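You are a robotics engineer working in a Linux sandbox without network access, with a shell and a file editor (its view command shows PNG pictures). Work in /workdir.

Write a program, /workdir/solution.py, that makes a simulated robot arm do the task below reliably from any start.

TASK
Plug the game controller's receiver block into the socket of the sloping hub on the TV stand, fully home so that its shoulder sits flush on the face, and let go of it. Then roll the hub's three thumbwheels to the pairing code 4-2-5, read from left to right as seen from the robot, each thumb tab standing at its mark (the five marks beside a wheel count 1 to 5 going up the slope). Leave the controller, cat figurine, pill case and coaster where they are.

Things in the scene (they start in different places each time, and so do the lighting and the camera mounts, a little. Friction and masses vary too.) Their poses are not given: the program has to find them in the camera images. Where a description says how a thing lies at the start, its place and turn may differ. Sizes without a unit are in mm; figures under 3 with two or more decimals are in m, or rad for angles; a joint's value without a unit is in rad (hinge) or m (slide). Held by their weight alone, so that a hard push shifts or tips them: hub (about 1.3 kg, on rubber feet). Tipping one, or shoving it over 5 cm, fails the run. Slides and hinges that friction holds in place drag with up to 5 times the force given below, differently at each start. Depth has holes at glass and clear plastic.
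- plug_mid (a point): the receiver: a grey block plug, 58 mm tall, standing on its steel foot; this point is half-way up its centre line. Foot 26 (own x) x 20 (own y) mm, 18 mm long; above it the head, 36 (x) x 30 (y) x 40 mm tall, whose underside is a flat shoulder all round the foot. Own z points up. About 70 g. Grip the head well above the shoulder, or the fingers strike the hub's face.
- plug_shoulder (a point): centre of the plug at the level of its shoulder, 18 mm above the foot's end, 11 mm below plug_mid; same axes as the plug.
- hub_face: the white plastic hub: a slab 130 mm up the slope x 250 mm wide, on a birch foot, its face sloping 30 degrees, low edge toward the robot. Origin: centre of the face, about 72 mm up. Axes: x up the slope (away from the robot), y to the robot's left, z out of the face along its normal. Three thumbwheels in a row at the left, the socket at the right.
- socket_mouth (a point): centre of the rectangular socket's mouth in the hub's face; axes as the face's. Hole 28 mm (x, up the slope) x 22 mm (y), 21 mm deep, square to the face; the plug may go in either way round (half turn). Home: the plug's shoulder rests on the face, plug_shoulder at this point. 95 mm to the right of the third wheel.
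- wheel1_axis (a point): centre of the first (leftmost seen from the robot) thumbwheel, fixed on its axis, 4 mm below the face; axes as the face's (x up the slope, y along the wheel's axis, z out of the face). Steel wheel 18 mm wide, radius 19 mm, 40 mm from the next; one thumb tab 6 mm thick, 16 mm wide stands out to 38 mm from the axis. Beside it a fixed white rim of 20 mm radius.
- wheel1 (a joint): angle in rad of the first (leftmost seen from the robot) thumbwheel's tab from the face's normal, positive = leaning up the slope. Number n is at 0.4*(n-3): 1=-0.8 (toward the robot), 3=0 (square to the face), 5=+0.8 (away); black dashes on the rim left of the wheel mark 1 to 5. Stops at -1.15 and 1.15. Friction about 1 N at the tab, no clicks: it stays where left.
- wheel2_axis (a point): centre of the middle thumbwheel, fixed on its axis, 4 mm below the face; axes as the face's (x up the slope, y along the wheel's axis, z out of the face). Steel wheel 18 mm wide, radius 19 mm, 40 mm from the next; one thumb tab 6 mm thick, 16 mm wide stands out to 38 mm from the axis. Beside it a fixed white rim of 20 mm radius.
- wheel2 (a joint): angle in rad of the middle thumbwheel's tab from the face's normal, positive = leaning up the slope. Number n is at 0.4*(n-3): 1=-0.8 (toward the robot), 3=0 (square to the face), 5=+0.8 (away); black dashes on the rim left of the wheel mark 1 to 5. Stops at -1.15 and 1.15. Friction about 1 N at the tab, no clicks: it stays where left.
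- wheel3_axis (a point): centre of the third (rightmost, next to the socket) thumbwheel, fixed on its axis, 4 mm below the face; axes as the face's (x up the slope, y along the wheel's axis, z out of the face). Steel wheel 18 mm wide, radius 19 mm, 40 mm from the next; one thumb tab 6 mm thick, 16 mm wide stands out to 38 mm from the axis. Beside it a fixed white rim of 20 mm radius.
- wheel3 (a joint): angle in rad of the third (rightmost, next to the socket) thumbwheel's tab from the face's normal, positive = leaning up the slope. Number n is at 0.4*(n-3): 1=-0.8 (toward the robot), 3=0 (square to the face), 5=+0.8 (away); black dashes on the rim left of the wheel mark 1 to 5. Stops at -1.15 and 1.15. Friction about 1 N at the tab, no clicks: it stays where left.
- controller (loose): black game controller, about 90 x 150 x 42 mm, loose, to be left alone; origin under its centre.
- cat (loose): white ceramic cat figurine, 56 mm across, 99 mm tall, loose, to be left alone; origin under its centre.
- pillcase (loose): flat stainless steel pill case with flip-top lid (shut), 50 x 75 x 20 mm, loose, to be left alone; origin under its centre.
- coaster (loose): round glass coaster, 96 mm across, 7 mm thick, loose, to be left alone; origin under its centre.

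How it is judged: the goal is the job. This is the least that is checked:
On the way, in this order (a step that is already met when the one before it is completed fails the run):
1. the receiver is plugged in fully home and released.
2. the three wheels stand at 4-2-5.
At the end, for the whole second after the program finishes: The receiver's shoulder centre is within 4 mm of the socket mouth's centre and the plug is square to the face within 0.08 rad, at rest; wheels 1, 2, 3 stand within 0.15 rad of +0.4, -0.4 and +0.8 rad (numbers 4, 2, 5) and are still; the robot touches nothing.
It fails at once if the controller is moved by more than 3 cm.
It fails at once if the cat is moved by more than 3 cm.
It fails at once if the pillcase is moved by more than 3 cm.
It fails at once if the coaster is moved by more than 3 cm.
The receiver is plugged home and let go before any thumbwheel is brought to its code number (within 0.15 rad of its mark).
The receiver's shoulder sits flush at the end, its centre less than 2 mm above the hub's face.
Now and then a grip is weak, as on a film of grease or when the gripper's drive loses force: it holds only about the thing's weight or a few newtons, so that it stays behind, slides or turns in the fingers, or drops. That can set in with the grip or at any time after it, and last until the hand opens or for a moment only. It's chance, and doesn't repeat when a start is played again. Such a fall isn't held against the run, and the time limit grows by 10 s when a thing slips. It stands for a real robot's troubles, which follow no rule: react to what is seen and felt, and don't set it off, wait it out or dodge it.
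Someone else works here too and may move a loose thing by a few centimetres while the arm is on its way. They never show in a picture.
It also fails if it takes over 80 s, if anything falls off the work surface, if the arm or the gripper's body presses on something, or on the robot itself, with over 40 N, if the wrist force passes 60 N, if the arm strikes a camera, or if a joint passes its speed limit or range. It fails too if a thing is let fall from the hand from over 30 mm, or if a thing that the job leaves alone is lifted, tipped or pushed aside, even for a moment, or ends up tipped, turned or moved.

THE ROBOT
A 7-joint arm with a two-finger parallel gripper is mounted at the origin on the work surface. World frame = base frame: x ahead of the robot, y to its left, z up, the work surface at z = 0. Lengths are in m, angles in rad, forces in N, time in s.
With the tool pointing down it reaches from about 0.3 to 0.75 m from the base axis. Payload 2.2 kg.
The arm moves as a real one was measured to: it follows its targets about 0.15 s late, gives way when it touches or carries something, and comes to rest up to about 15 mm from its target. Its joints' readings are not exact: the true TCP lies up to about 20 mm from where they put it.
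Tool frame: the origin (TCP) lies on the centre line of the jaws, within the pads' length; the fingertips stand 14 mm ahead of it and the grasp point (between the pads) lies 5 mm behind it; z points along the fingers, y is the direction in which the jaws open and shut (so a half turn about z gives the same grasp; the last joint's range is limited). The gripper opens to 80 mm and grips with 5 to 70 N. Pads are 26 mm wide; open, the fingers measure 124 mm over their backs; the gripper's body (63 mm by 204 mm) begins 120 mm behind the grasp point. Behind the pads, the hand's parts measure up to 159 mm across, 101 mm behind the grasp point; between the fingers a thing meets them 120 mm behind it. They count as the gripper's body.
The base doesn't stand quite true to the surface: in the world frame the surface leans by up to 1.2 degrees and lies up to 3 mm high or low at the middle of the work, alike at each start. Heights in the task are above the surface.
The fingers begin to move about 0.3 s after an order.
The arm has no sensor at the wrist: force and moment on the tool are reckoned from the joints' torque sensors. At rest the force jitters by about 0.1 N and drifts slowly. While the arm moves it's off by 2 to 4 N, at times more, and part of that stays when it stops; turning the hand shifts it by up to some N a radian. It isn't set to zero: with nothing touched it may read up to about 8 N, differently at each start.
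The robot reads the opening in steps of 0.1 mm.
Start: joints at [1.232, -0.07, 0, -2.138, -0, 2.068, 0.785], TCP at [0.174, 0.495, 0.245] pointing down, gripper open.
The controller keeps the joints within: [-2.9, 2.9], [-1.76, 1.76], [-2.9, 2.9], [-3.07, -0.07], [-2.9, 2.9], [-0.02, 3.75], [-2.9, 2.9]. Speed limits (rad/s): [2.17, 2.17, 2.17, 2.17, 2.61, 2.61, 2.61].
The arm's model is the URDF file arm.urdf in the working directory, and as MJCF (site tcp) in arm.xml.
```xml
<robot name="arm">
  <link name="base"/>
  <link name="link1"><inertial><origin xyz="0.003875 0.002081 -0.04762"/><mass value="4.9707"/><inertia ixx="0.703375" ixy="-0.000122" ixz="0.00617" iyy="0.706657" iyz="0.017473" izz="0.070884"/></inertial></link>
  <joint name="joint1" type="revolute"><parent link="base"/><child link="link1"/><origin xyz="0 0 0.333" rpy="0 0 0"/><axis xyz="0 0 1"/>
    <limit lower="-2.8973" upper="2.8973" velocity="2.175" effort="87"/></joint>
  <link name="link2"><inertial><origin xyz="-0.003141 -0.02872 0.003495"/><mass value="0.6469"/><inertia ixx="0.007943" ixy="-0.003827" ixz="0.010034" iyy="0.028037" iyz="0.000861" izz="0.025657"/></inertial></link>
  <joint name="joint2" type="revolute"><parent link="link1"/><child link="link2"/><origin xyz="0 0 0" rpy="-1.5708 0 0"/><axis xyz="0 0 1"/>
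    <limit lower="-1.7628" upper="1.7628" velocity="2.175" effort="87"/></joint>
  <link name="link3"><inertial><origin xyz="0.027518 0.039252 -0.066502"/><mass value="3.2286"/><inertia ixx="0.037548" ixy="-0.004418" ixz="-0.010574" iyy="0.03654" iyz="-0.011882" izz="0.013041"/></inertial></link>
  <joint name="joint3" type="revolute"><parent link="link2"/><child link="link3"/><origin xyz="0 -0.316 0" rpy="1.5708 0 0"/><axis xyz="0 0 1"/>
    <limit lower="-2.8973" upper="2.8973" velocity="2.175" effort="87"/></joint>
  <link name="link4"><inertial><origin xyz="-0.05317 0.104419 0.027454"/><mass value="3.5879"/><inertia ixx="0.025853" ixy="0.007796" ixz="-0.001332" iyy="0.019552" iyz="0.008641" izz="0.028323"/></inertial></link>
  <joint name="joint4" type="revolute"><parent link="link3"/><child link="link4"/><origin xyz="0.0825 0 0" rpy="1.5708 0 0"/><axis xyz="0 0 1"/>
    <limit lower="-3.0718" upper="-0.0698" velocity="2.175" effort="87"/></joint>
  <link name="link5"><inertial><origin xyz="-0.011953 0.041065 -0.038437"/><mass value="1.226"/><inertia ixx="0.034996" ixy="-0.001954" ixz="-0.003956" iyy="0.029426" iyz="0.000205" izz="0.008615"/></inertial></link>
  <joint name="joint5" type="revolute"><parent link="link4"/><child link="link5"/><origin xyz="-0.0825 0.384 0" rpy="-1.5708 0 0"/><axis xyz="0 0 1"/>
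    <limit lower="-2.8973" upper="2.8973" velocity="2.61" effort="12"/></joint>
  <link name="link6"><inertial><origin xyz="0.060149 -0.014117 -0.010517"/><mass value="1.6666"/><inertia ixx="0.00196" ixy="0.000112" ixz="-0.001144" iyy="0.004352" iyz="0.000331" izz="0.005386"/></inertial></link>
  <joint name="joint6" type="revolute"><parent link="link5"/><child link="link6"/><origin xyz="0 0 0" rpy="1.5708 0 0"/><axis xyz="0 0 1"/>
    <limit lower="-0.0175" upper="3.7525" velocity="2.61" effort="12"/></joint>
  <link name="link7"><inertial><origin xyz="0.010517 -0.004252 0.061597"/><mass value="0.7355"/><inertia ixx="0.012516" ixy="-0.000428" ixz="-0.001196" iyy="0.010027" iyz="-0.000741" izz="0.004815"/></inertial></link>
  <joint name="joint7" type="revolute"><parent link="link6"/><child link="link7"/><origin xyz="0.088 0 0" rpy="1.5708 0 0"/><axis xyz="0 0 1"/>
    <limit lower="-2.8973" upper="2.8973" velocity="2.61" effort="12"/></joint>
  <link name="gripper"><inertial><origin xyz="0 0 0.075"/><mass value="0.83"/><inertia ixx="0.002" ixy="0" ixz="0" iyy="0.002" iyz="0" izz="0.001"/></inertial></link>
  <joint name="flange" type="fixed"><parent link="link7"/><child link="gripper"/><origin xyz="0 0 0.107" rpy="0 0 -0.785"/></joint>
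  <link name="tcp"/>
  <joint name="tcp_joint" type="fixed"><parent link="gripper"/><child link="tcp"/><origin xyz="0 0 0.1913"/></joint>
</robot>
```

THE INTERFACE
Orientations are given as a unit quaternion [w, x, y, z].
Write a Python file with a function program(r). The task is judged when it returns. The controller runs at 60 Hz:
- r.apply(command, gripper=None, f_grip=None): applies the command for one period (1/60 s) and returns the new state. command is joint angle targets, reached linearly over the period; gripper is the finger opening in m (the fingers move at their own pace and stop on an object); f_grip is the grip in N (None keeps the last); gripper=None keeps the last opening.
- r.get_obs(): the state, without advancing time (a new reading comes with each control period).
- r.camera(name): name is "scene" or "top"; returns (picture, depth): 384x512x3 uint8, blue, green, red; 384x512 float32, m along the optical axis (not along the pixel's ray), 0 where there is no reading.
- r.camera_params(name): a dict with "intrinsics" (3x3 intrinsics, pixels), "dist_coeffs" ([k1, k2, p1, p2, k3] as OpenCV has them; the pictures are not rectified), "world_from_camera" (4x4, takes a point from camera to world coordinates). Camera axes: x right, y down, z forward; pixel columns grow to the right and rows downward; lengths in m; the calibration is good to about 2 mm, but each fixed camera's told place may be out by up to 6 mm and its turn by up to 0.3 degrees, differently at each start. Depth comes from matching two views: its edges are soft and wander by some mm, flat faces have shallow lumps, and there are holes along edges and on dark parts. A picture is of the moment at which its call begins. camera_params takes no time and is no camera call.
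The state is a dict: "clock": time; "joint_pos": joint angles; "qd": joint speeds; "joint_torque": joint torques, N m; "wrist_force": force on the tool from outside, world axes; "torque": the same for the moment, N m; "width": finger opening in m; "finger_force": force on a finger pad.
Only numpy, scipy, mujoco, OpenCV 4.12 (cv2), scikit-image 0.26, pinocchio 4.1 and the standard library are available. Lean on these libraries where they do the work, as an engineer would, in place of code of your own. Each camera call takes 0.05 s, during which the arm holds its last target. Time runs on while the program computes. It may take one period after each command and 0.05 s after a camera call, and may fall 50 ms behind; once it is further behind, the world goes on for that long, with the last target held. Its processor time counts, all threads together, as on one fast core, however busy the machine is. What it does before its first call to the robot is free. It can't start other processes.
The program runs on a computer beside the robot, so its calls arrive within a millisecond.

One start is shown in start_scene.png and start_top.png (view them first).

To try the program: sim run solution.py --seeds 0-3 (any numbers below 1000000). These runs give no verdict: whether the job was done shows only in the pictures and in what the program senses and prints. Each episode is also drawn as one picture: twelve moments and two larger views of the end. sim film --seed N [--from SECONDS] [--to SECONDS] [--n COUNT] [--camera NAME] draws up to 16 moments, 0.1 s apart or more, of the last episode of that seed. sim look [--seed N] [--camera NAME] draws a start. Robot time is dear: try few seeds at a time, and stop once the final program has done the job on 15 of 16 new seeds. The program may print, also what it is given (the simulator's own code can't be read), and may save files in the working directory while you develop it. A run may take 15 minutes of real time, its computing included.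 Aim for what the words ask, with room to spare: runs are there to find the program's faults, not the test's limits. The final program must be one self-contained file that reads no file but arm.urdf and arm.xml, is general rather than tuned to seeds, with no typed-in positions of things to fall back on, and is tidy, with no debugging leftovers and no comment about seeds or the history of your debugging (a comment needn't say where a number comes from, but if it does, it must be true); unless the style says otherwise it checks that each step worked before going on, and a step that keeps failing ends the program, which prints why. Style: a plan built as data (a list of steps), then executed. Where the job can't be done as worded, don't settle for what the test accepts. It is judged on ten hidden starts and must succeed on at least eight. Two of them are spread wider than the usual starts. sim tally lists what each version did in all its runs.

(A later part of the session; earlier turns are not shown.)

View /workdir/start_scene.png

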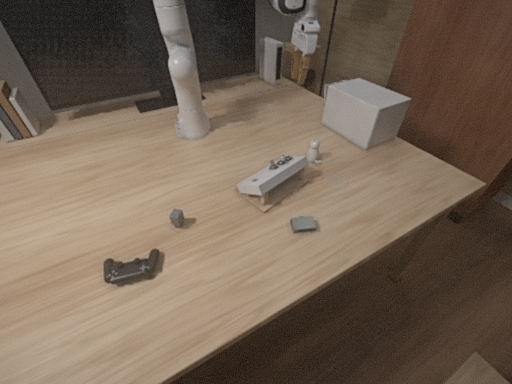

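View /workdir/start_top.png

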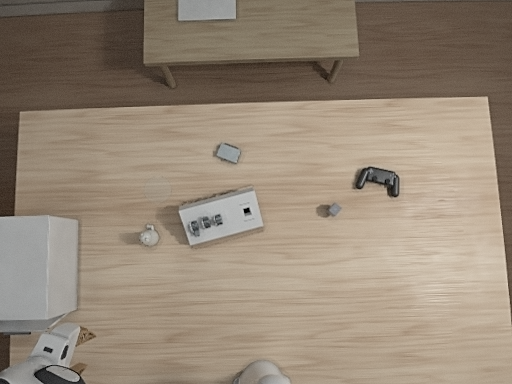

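```bash
cd /workdir; cat > dev/explore.py <<'E'
import numpy as np, pickle, mujoco
from scipy.spatial.transform import Rotation as Rot
m=mujoco.MjModel.from_xml_path('arm.xml'); d=mujoco.MjData(m)
def fk(q):
    d.qpos[:]=q; mujoco.mj_kinematics(m,d); mujoco.mj_comPos(m,d)
    J=np.zeros((6,7)); mujoco.mj_jacSite(m,d,J[:3],J[3:],0)
    return d.site_xpos[0].copy(), d.site_xmat[0].reshape(3,3).copy(), J
def ik(p,R,q):
    q=q.copy()
    for i in range(60):
        a,B,J=fk(q); e=np.r_[p-a,Rot.from_matrix(R@B.T).as_rotvec()]
        if abs(e).max()<1e-6:break
        J[:,2]=0
        s=J.T@np.linalg.solve(J@J.T+1e-5*np.eye(6),e); q+=s*min(1,.3/abs(s).max())
    return q
def RR(yaw,tilt=0): return Rot.from_euler('z',yaw).as_matrix()@Rot.from_euler('y',-tilt).as_matrix()@np.diag([1,-1,-1.])
def program(r):
    log=[];shots=[]; S={'q':r.get_obs()['joint_pos'].copy()}
    def ap(q,g=None):
        o=r.apply(q,g);S['q']=q;log.append((q.copy(),o))
    def mj(q,T,g=None):
        q0=S['q'];n=int(T*60)
        for i in range(1,n+1):
            s=i/n;ap(q0+(q-q0)*s**3*(10-15*s+6*s*s),g)
    def go(p,R,T,g=None,w=.7):
        mj(ik(np.array(p),R,S['q']),T,g); mj(S['q'],w)
    def shot():
        shots.append((r.get_obs(),{n:[r.camera(n) for _ in range(2)] for n in('scene','top')}))
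    shot()
    go([.3,.3,.32],RR(.6),1.3,w=.05)
    go([.45,-.25,.2],RR(0),2);shot()
    go([.45,-.25,.13],RR(1.0),1.2);shot()
    go([.45,-.25,.13],RR(-1.0),1.7,.03);shot()
    go([.8,-.22,.33],RR(-.26,.7),2.,.08);shot()
    go([.8,-.22,.33],RR(-.26,.7)@Rot.from_euler('z',-1.57).as_matrix(),1.6,0.0);shot()
    go([.5,0,.2],RR(0,.52),2,.03);shot()
    go([.5,.15,.2],RR(0,.52),1,.03);shot()
    go([.5,.15,.2],RR(0,.52)@Rot.from_euler('z',-1.57).as_matrix(),1.6,.03);shot()
    go([.5,0,.2],RR(0,.52),1.6,.03);shot()
    for ax in range(3):
        for s in (1,-1,0):
            p=np.array([.5,0,.2]);p[ax]+=.012*s
            go(p,RR(0,.52),.8,w=.2)
    pickle.dump((log,shots,{n:r.camera_params(n) for n in('scene','top')}),open('dev/ex.pkl','wb'))
E
sim run dev/explore.py --seeds 0; cat > dev/v3.py <<'E'
import pickle,cv2,numpy as np,sys
sys.path.insert(0,'dev');from explore import *
log,shots,P=pickle.load(open('dev/ex.pkl','rb'))
for n in P:
  t=[]
  for o,s in shots:
    p,R,_=fk(o['joint_pos']);T=np.linalg.inv(P[n]['world_from_camera'])
    pr=lambda X:cv2.projectPoints(np.array([X])@T[:3,:3].T+T[:3,3],np.zeros(3),np.zeros(3),P[n]['intrinsics'],P[n]['dist_coeffs'])[0].ravel()
    c=pr(p-R[:,2]*.04).astype(int)
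    im=np.pad(s[n][0][0],((100,100),(100,100),(0,0)))[c[1]+55:c[1]+145,c[0]+55:c[0]+145]
    im=cv2.resize(im,None,fx=5,fy=5,interpolation=cv2.INTER_CUBIC)
    for sg in(-1,1):
      u=(pr(p+R[:,2]*.014+R[:,1]*sg*o['width']/2)-c+45.5)*5;cv2.circle(im,tuple(u.astype(int)),3,(0,0,255),-1)
    t.append(im)
  t+=[t[0]*0]*2
  cv2.imwrite('dev/%s.png'%n,np.vstack([np.hstack(t[i:i+4]) for i in (0,4,8)]))
np.set_printoptions(precision=4,suppress=True,linewidth=200)
for q,o in log[::15]:
  print('%.2f'%o['clock'],((o['joint_pos']-q)*1e3).round(1),((fk(o['joint_pos'])[0]-fk(q)[0])*1e3).round(1),o['wrist_force'].round(1),o['width'],round(o['finger_force'],1))
E
python dev/v3.py
```

View /workdir/dev/scene.png

View /workdir/dev/top.png

```text
seed 0: ran (34.73 s, 0.07 s of it while the program computed)
  peaks (forces smoothed over 0.04 s; joint_speed as a share of its limit): {'wrist_N': 2.0, 'joint_speed': 0.82}
seed 0 drawn, picture: /workdir/pics/film_7_0.png
1 run
0.22 [ 0.1  0.1 -0.  -0.1  0.   0.1  0. ] [-0.  -0.  -0.1] [ 1.6  0.9 -1.7] 0.08055 0.0
0.47 [ 26.8  22.4  -0.   10.1   0.   12.  -11.5] [-11.1  10.2  -6. ] [-1.   0.7 -3.3] 0.08055 0.0
0.72 [ 82.2  95.6  -3.5  49.5  -0.1  49.1 -58. ] [-24.6  41.8 -21.2] [ 0.4  5.2 -6.1] 0.08055 0.0
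0.97 [ 97.2 119.4 -14.2  73.2  -0.   43.6 -96.4] [-13.5  51.2 -18.5] [ 2.4  3.  -3.5] 0.08055 0.0
1.22 [ 64.5  78.9 -16.2  51.5  -0.   26.4 -87.2] [-0.4 32.5 -8.1] [ 5.6  0.6 -3.1] 0.08055 0.0
1.47 [ 18.8  21.7 -16.2  14.5   0.   14.2 -50.7] [ 5.   7.5 -1.1] [ 4.4  0.1 -2.1] 0.08055 0.0
1.72 [ 17.8   6.9 -11.3   2.1  -0.   12.4 -23.8] [ 0.8  5.3 -0.9] [ 5.1  1.1 -3.4] 0.08055 0.0
1.97 [ 72.3 -14.8 -10.8  -3.2  -0.   -6.2  19.2] [-20.   18.2   4.3] [ 3.4  2.8 -2.4] 0.08055 0.0
2.22 [138.7 -46.9 -11.1 -12.3  -2.7 -42.9  77.5] [-43.6  38.   11. ] [ 1.3  0.2 -3.7] 0.08055 0.0
2.47 [182.3 -62.5 -17.9 -24.7  -5.5 -44.6  94.7] [-41.8  64.6  13.1] [ 5.   1.3 -2.1] 0.08055 0.0
2.72 [187.1 -62.3 -24.7 -25.5  -5.8 -43.2  89.8] [-19.8  76.7  14.2] [ 5.1  1.5 -2.9] 0.08055 0.0
2.97 [149.  -47.2 -27.5 -20.1  -5.8 -36.3  66.8] [ 0.8 61.4 11.1] [ 7.2 -1.1 -3.5] 0.08055 0.0
3.22 [ 85.8 -27.2 -27.6 -15.5  -5.8 -23.8  35.7] [ 2.4 30.5  4.7] [ 6.5 -3.1 -1.1] 0.08055 0.0
3.47 [ 29.1 -10.7 -23.7 -11.8  -5.8 -12.   12.8] [-5.7  5.3 -0.9] [ 4.3 -1.4 -1.2] 0.08055 0.0
3.72 [ 13.7  -7.  -14.2 -10.   -5.7  -9.4  10.9] [-6.2  2.1 -1.7] [ 6.2 -3.3 -4. ] 0.08055 0.0
3.97 [ 13.5  -7.  -12.1  -9.7  -5.7  -9.4  10.8] [-5.7  2.8 -1.6] [ 5.3 -4.2 -2.9] 0.08055 0.0
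4.22 [ 13.3  -7.  -12.1  -9.7  -5.8  -9.4  10.8] [-5.7  2.7 -1.6] [ 5.6 -3.2 -2.4] 0.08055 0.0
4.67 [ 13.3 -11.6 -12.1  -6.5  -5.8 -17.3  54.4] [-5.9  2.8  1.5] [ 5.2 -3.3 -3.1] 0.08055 0.0
4.92 [ 13.3 -26.2 -12.1  12.1  -5.7 -52.5 211.5] [-5.6  2.6 14.3] [ 7.2 -2.5 -0.7] 0.08055 0.0
5.17 [ 12.7 -23.1 -12.1  22.6  -5.8 -65.8 294.5] [-4.4  1.6 16. ] [ 5.  -2.9  1.1] 0.08055 0.0
5.42 [ 12.1  -8.4 -12.   18.1  -5.7 -49.5 208.5] [-4.   1.1  7.7] [ 2.1 -0.5 -1.8] 0.08055 0.0
5.67 [ 12.1   5.4 -12.1  11.   -5.7 -28.2  57.6] [-3.9  1.  -0.6] [ 5.1  0.3 -0.8] 0.08055 0.0
5.92 [ 12.    6.1 -11.6  10.7  -5.8 -25.7  20.1] [-3.4  1.  -0.9] [ 3.   0.7 -1.6] 0.08055 0.0
6.17 [ 12.    6.  -11.4  10.7  -5.8 -25.6  17.1] [-3.3  1.  -0.9] [ 2.7  1.9 -2.1] 0.08055 0.0
6.62 [ 12.    6.1 -11.4  10.7  -5.7 -25.7  15.7] [-3.3  1.1 -0.9] [ 3.   1.9 -2.2] 0.08055 0.0
6.87 [ 11.7   6.1 -11.5  10.7  -5.8 -25.6 -78.9] [-3.4  0.9 -0.9] [ 2.3  3.1 -2.5] 0.08009999999999999 0.0
7.12 [  10.     6.1  -11.4   10.6   -5.7  -25.4 -269.1] [-3.8  0.1 -0.9] [ 3.6  2.4 -1.1] 0.058199999999999995 0.0
7.37 [  10.     6.1  -11.    10.6   -5.7  -24.6 -401.3] [-3.5  0.2 -0.8] [ 5.2 -0.  -1.1] 0.033449999999999994 0.0
7.62 [  10.     6.1  -10.4   10.7   -5.8  -23.9 -415.9] [-3.1  0.4 -0.7] [ 7.5 -3.5 -2.5] 0.03 0.0
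7.87 [  10.     6.1  -10.2   10.7   -5.7  -23.9 -303.9] [-3.1  0.4 -0.7] [ 5.6 -6.3 -2.1] 0.03 0.0
8.12 [  10.     6.1  -10.3   10.7   -5.7  -24.  -132.9] [-3.1  0.4 -0.8] [ 4.2 -9.6 -2.2] 0.03 0.0
8.37 [  9.9   6.1 -10.2  10.7  -5.7 -24.  -35.4] [-3.1  0.4 -0.7] [  4.1 -10.6  -1.7] 0.03 0.0
8.62 [  9.4   6.1 -10.2  10.7  -5.7 -24.  -24.1] [-3.2  0.2 -0.7] [ 3.9 -9.7 -2.1] 0.03 0.0
8.87 [  9.4   6.1 -10.2  10.6  -5.8 -24.  -23.1] [-3.3  0.2 -0.8] [ 3.9 -9.1 -2.1] 0.03 0.0
9.32 [  8.2   4.5 -10.2   7.4  -5.8 -25.8 -20.4] [-5.2  0.6 -1.4] [ 3.8 -9.4 -2. ] 0.03 0.0
9.57 [ -6.  -14.1  -7.7 -30.1  -6.6 -32.5  10.1] [-23.4   3.3  -8.4] [ 1.1 -9.1 -3. ] 0.037649999999999996 0.0
9.82 [-30.1 -50.7   5.1 -81.3  -8.8 -46.3  71.1] [-45.9   6.  -13.9] [ 3.  -7.9 -2.2] 0.06224999999999999 0.0
10.07 [ -39.3  -68.9    7.8 -110.9  -11.9  -58.4  104.4] [-58.9   3.1 -21.8] [ 3.7 -9.8 -3. ] 0.07965 0.0
10.32 [ -40.5  -71.1    9.5 -116.8  -15.3  -62.   114.5] [-58.   -2.6 -27.2] [ 3.8 -8.7 -1.1] 0.07995 0.0
10.57 [ -33.4  -62.3   10.1 -100.5  -18.1  -55.7  101.3] [-45.7  -5.2 -25.3] [ 5.5 -8.1  0.5] 0.07995 0.0
10.82 [-21.8 -43.4  10.1 -67.  -19.8 -40.4  70.5] [-28.1  -2.9 -17. ] [ 4.4 -6.8  1.9] 0.07995 0.0
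11.07 [-12.2 -22.4  10.1 -31.  -20.3 -24.2  37.3] [-13.    0.5  -7.5] [ 3.  -5.3  0.4] 0.07995 0.0
11.32 [-10.5 -13.4  10.1 -17.9 -20.3 -18.9  23. ] [-8.2  0.6 -5.2] [ 2.5 -5.8 -0.2] 0.07995 0.0
11.57 [-10.5 -13.3  10.  -17.6 -20.3 -18.8  21.4] [-8.1  0.6 -5.1] [ 2.7 -4.8 -0.3] 0.07995 0.0
11.82 [-10.4 -13.2  10.  -17.5 -20.3 -18.8  21.3] [-8.1  0.6 -5.1] [ 3.3 -5.1 -0.2] 0.07995 0.0
12.27 [-10.4 -13.2  10.1 -17.5 -20.3 -18.8  50.7] [-8.1  0.6 -5. ] [ 2.6 -4.8 -0.2] 0.07995 0.0
12.52 [-10.5 -13.2  10.1 -17.5 -20.3 -18.8 182.6] [-8.1  0.6 -5.1] [ 4.7 -4.6 -0. ] 0.06749999999999999 0.0
12.77 [-10.4 -13.2  10.1 -17.6 -20.3 -18.7 316.7] [-8.1  0.6 -5.1] [ 5.7 -1.4 -0.3] 0.042749999999999996 0.0
13.02 [-10.5 -13.2  10.1 -17.6 -19.9 -18.4 355.7] [-8.1  0.6 -5. ] [ 3.9 -2.5 -2.2] 0.017699999999999997 0.0
13.27 [-10.4 -13.2  10.1 -17.5 -18.4 -18.4 274.2] [-8.   0.7 -5. ] [ 1.8 -0.8 -2.1] 0.00045 0.0
13.52 [-10.4 -13.2  10.1 -17.5 -18.3 -18.4 126.7] [-8.   0.7 -5. ] [ 0.1  2.5 -2.3] 0.00045 0.0
13.77 [-10.4 -13.2  10.  -17.5 -18.3 -18.5  38.4] [-8.   0.6 -5. ] [ 1.6  1.7 -4.7] 0.00045 0.0
14.02 [-10.5 -13.2  10.1 -17.5 -18.3 -18.5  27.8] [-8.   0.7 -5. ] [-0.7  2.9 -2.6] 0.00045 0.0
14.27 [-10.4 -13.2  10.  -17.5 -18.3 -18.5  27. ] [-8.1  0.6 -5. ] [-1.4  2.9 -2.4] 0.00045 0.0
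14.72 [-11.8  -9.6  10.1 -11.7 -18.2 -19.6  18.9] [-7.  -0.8 -4.6] [-1.1  2.8 -2.5] 0.00045 0.0
14.97 [-24.   33.3  10.1  55.6 -15.3 -33.7 -74. ] [  5.9 -14.3  -0.5] [-0.4  0.3 -2. ] 0.0081 0.0
15.22 [ -36.2  114.9   10.1  167.9  -11.5  -54.3 -187.4] [ 32.9 -29.3   0.7] [ 2.5 -0.1 -3.6] 0.029099999999999997 0.0
15.47 [ -43.2  154.5   10.7  227.5   -8.4  -69.9 -263.3] [ 53.1 -33.6   8. ] [ 3.1  0.5 -1.5] 0.03 0.0
15.72 [ -43.9  155.8   11.3  224.6   -5.1  -72.9 -283.8] [ 58.6 -27.9  11.5] [ 5.1  0.3 -1. ] 0.03 0.0
15.97 [ -37.4  127.9   11.4  173.8   -2.3  -61.  -242.1] [ 47.4 -17.8   8.6] [ 6.4 -0.9 -0.2] 0.03 0.0
16.22 [ -26.6   79.4   11.4   98.4   -0.6  -42.9 -155.3] [25.  -9.   1.6] [ 5.  -1.5  2.3] 0.03 0.0
16.47 [-16.8  30.5  11.4  32.   -0.1 -28.4 -65.6] [ 4.4 -3.5 -4.6] [ 7.3 -4.2  0.6] 0.03 0.0
16.72 [-14.8  12.7  11.4  13.2  -0.1 -24.9 -31.5] [-1.1 -2.6 -4.9] [ 5.3 -2.5 -0.7] 0.03 0.0
16.97 [-14.9  12.7  11.4  13.2  -0.1 -24.6 -28.5] [-1.  -2.6 -4.8] [ 6.3 -3.9 -0.9] 0.03 0.0
17.22 [-14.9  12.7  11.4  13.1  -0.1 -24.6 -28.2] [-1.  -2.6 -4.8] [ 6.6 -3.7 -0.5] 0.03 0.0
17.67 [-34.4   6.9  11.4   4.7  39.9 -18.  -83. ] [ -2.5 -13.7  -4.9] [ 5.2 -5.5 -0.4] 0.03 0.0
17.92 [ -84.6  -23.    11.7  -36.2  161.2   16.2 -244.6] [ -5.7 -41.5  -3.7] [ 5.6 -5.4  1.1] 0.03 0.0
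18.17 [ -75.2  -38.5   17.8  -55.   162.6   50.9 -234.9] [ -2.5 -28.6   1.5] [ 6.3 -4.9 -0.2] 0.03 0.0
18.42 [-24.7 -14.4  17.9 -30.   58.6  37.2 -83.1] [-4.4 -0.6 -1.3] [ 4.3 -4.4  1.5] 0.03 0.0
18.67 [-16.3  -4.6  15.1 -18.2  24.1  30.1 -39.8] [-2.7  2.5 -1.7] [ 4.1 -3.  -0.4] 0.03 0.0
18.92 [-16.2  -4.6  13.8 -18.1  22.9  30.  -39.8] [-2.5  2.  -1.6] [ 4.3 -3.5 -0.3] 0.03 0.0
19.37 [-16.3  -4.5  13.8 -18.2  22.9  30.  -39.9] [-2.5  1.9 -1.7] [ 4.3 -3.7 -0.6] 0.03 0.0
19.62 [-16.3  -4.6  13.8 -18.1  20.9  30.   15.9] [-2.5  1.9 -1.6] [ 5.6 -2.8  0.3] 0.03 0.0
19.87 [-16.3  -4.6  13.8 -18.2  10.4  30.  195.5] [-2.7  2.1 -1.7] [ 4.5 -2.9 -0.3] 0.03 0.0
20.12 [-16.3  -4.6  13.8 -17.9  10.3  30.1 319.1] [-2.5  2.1 -1.6] [ 3.6 -0.1 -0.4] 0.03 0.0
20.37 [-16.3  -4.6  13.8 -17.7  10.4  30.  333.7] [-2.4  2.1 -1.5] [ 1.5 -1.1  1.5] 0.03 0.0
20.62 [-16.3  -4.6  13.7 -17.6  10.4  30.1 232.6] [-2.4  2.1 -1.4] [ 1.4  1.5 -2.5] 0.03 0.0
20.87 [-16.3  -4.6  13.7 -17.6  10.4  30.   84.9] [-2.4  2.1 -1.4] [-1.3  1.3 -2.5] 0.03 0.0
21.12 [-16.3  -4.6  13.8 -17.6  10.3  30.   19.2] [-2.4  2.1 -1.4] [-1.9  1.5 -2.4] 0.03 0.0
21.37 [-16.3  -4.6  13.7 -17.6  10.3  30.   12.8] [-2.4  2.1 -1.4] [-1.9  2.5 -1. ] 0.03 0.0
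21.62 [-16.3  -4.6  13.7 -17.6  10.4  30.1  12.2] [-2.4  2.1 -1.4] [-1.7  2.8 -1.6] 0.03 0.0
22.07 [-10.6  -3.   13.7 -15.2  -0.9  28.2  -3.4] [-2.7  4.9 -1.4] [-1.4  2.9 -1.4] 0.03 0.0
22.32 [ 23.    7.9   2.1   0.3 -62.7  15.9 -92.4] [-2.4 15.9 -1.2] [-0.9  3.8 -2.9] 0.03 0.0
22.57 [  46.3   28.4   -3.8   28.  -110.3   -7.4 -173.2] [ 2.2 23.9 -1.8] [ 1.1  3.2 -0.4] 0.03 0.0
22.82 [  50.1   42.6   -5.9   43.8 -122.3  -34.  -200.7] [ 3.9 23.6 -6.1] [ 2.   2.3 -0.4] 0.03 0.0
23.07 [  33.9   34.    -6.7   37.2  -94.6  -37.7 -162.9] [ 3.4 15.7 -5.9] [ 6.  -0.3 -0.1] 0.03 0.0
23.32 [ 11.4  22.8  -6.7  23.1 -46.2 -29.2 -83.5] [ 1.1  4.  -5.7] [ 6.8 -2.1  0.3] 0.03 0.0
23.57 [  3.4  17.3  -6.7  16.5 -18.9 -24.7 -29.6] [-0.1 -0.6 -5.4] [ 6.7 -3.8 -0.2] 0.03 0.0
23.82 [  3.4  17.1  -6.8  16.3 -16.2 -24.4 -20.7] [-0.1 -0.7 -5.3] [ 5.4 -4.1 -0. ] 0.03 0.0
24.07 [  3.4  17.2  -6.7  16.4 -16.  -24.4 -19.9] [-0.1 -0.7 -5.3] [ 5.6 -3.9 -0.6] 0.03 0.0
24.52 [  3.3  14.6  -6.7  14.  -15.8 -24.6 -19.8] [-0.9 -0.8 -5.3] [ 5.8 -3.9 -0.5] 0.03 0.0
24.77 [  3.4  -4.1  -6.7  -3.1 -15.8 -23.9 -19.9] [-6.1 -0.7 -4.9] [ 3.8 -2.3 -0.3] 0.03 0.0
25.02 [  3.3 -20.8  -6.7 -16.7 -15.9 -21.5 -19.9] [-9.6 -0.7 -3.1] [ 6.  -4.3 -0.5] 0.03 0.0
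25.27 [  3.3 -16.2  -6.7 -10.7 -15.7 -21.6 -19.9] [-7.4 -0.8 -2.3] [ 4.4 -4.  -0.9] 0.03 0.0
25.52 [  3.4  -8.   -6.7  -4.7 -15.9 -21.  -19.9] [-5.7 -0.7 -3.1] [ 5.3 -3.1  0.7] 0.03 0.0
25.77 [  3.4  30.1  -6.8  29.1 -15.8 -16.9 -19.9] [ 5.7 -0.8 -3.4] [ 5.4 -3.6  2.1] 0.03 0.0
26.02 [  3.4  49.9  -6.7  38.2 -15.7 -13.2 -19.9] [ 7.9 -0.7 -7.2] [ 6.9 -1.9  2.1] 0.03 0.0
26.27 [  3.4  20.4  -6.7  14.9 -15.7 -12.8 -19.8] [ 1.3 -0.6 -4.9] [ 6.  -3.9 -1.6] 0.03 0.0
26.52 [  3.4  12.9  -6.7   9.7 -15.7 -13.2 -19.9] [-0.2 -0.6 -4.1] [ 5.2 -4.6 -0.6] 0.03 0.0
26.77 [  3.3  -6.5  -6.7  -7.3 -15.7 -15.7 -19.9] [-5.9 -0.6 -4.2] [ 5.3 -5.  -1. ] 0.03 0.0
27.02 [  3.3 -23.5  -6.7 -18.9 -15.7 -17.9 -19.8] [-9.4 -0.6 -2.5] [ 6.4 -3.1 -0.1] 0.03 0.0
27.27 [  3.4 -15.9  -6.8 -11.3 -15.7 -18.1 -19.9] [-7.  -0.6 -2.2] [ 6.2 -3.  -0.5] 0.03 0.0
27.52 [  2.1 -12.7  -6.7  -9.7 -12.  -18.  -24.6] [-6.7 -1.4 -2.9] [ 6.3 -3.   0.7] 0.03 0.0
27.77 [ -7.3 -13.1  -5.6 -10.1  15.2 -17.7 -53.9] [-6.7 -6.6 -2.8] [ 4.6 -4.8  0.1] 0.03 0.0
28.02 [-10.6 -13.3   3.1 -10.2  31.6 -17.5 -57.6] [-6.6 -5.3 -2.7] [ 5.5 -4.3  0.7] 0.03 0.0
28.27 [ -6.4 -13.3   3.6 -10.2  20.5 -17.4 -40.8] [-6.6 -2.8 -2.7] [ 5.  -4.8 -0.4] 0.03 0.0
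28.52 [ -3.8 -13.3   3.5 -10.3  12.8 -17.4 -30.8] [-6.7 -1.2 -2.7] [ 5.3 -5.   0.1] 0.03 0.0
28.77 [ 13.2 -13.3   3.4 -10.3 -41.6 -17.4  39.3] [-6.8  9.2 -2.8] [ 5.7 -2.9  1.2] 0.03 0.0
29.02 [  7.2 -13.3   1.3 -10.2 -52.3 -17.4  60.7] [-6.5  6.1 -2.7] [ 5.8 -1.4  0.4] 0.03 0.0
29.27 [ -1.4 -13.3   1.1 -10.1 -27.8 -17.4  29. ] [-6.6  1.  -2.6] [ 5.6 -2.9 -0. ] 0.03 0.0
29.52 [ -2.6 -13.3   1.1 -10.1 -23.4 -17.5  23.7] [-6.6  0.3 -2.7] [ 5.4 -2.8 -0. ] 0.03 0.0
29.77 [-12.1 -13.    1.2  -9.7   3.8 -17.8 -11.5] [-6.6 -5.4 -2.7] [ 5.5 -2.9 -0.4] 0.03 0.0
30.02 [-11.3 -12.8   3.2  -9.3  27.1 -18.1 -42.9] [-6.5 -5.1 -2.6] [ 6.4 -4.6  0.2] 0.03 0.0
30.27 [ -6.7 -12.7   3.3  -9.2  20.5 -18.1 -40.2] [-6.5 -2.6 -2.6] [ 6.  -3.8  1.3] 0.03 0.0
30.52 [ -6.7 -10.8   3.3 -10.   20.  -15.4 -40.2] [-6.5 -2.5 -3.4] [ 6.6 -4.   1. ] 0.03 0.0
30.77 [ -6.7   3.7   3.2 -12.4  19.9   4.5 -40.2] [-5.1 -2.6 -7.5] [ 4.4 -4.4  1.1] 0.03 0.0
31.02 [ -6.7  16.7   3.3  -7.5  19.9  22.4 -40.2] [-0.7 -2.6 -7.4] [ 5.9 -4.5 -0.2] 0.03 0.0
31.27 [ -6.7  14.3   3.3  -5.3  19.9  23.8 -40.2] [ 0.9 -2.6 -4.7] [ 7.  -4.  -1.7] 0.03 0.0
31.52 [ -6.7   9.9   3.3  -4.   19.9  18.3 -40.2] [ 0.9 -2.6 -3. ] [ 6.5 -3.8 -1.3] 0.03 0.0
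31.77 [ -6.7 -19.3   3.3   5.4  19.9 -21.7 -40.2] [ 0.3 -2.5  7.7] [ 5.5 -2.5 -0.3] 0.03 0.0
32.02 [ -6.7 -24.4   3.3   6.   19.9 -51.  -40.1] [-4.8 -2.6  4. ] [ 7.  -2.3  3.3] 0.03 0.0
32.27 [ -6.7  -2.4   3.3   4.6  19.9 -29.9 -40.1] [-4.  -2.7 -3. ] [ 5.6 -3.4  2.6] 0.03 0.0
32.52 [ -6.7   0.7   3.3   4.1  19.9 -24.9 -40.1] [-3.6 -2.7 -3.8] [ 4.9 -2.6  1.3] 0.03 0.0
32.77 [ -6.7  16.1   3.3  -0.7  19.9  -4.5 -40.1] [-3.6 -2.7 -9.4] [ 5.  -3.1  2.2] 0.03 0.0
33.02 [ -6.8  21.5   3.3  -2.   19.9  13.7 -40.2] [-0.9 -2.8 -8.7] [ 4.8 -2.8  0.2] 0.03 0.0
33.27 [ -6.7  13.    3.3  -2.2  19.8  15.2 -40.2] [ 0.5 -2.7 -4.3] [ 5.7 -4.  -0.8] 0.03 0.0
```

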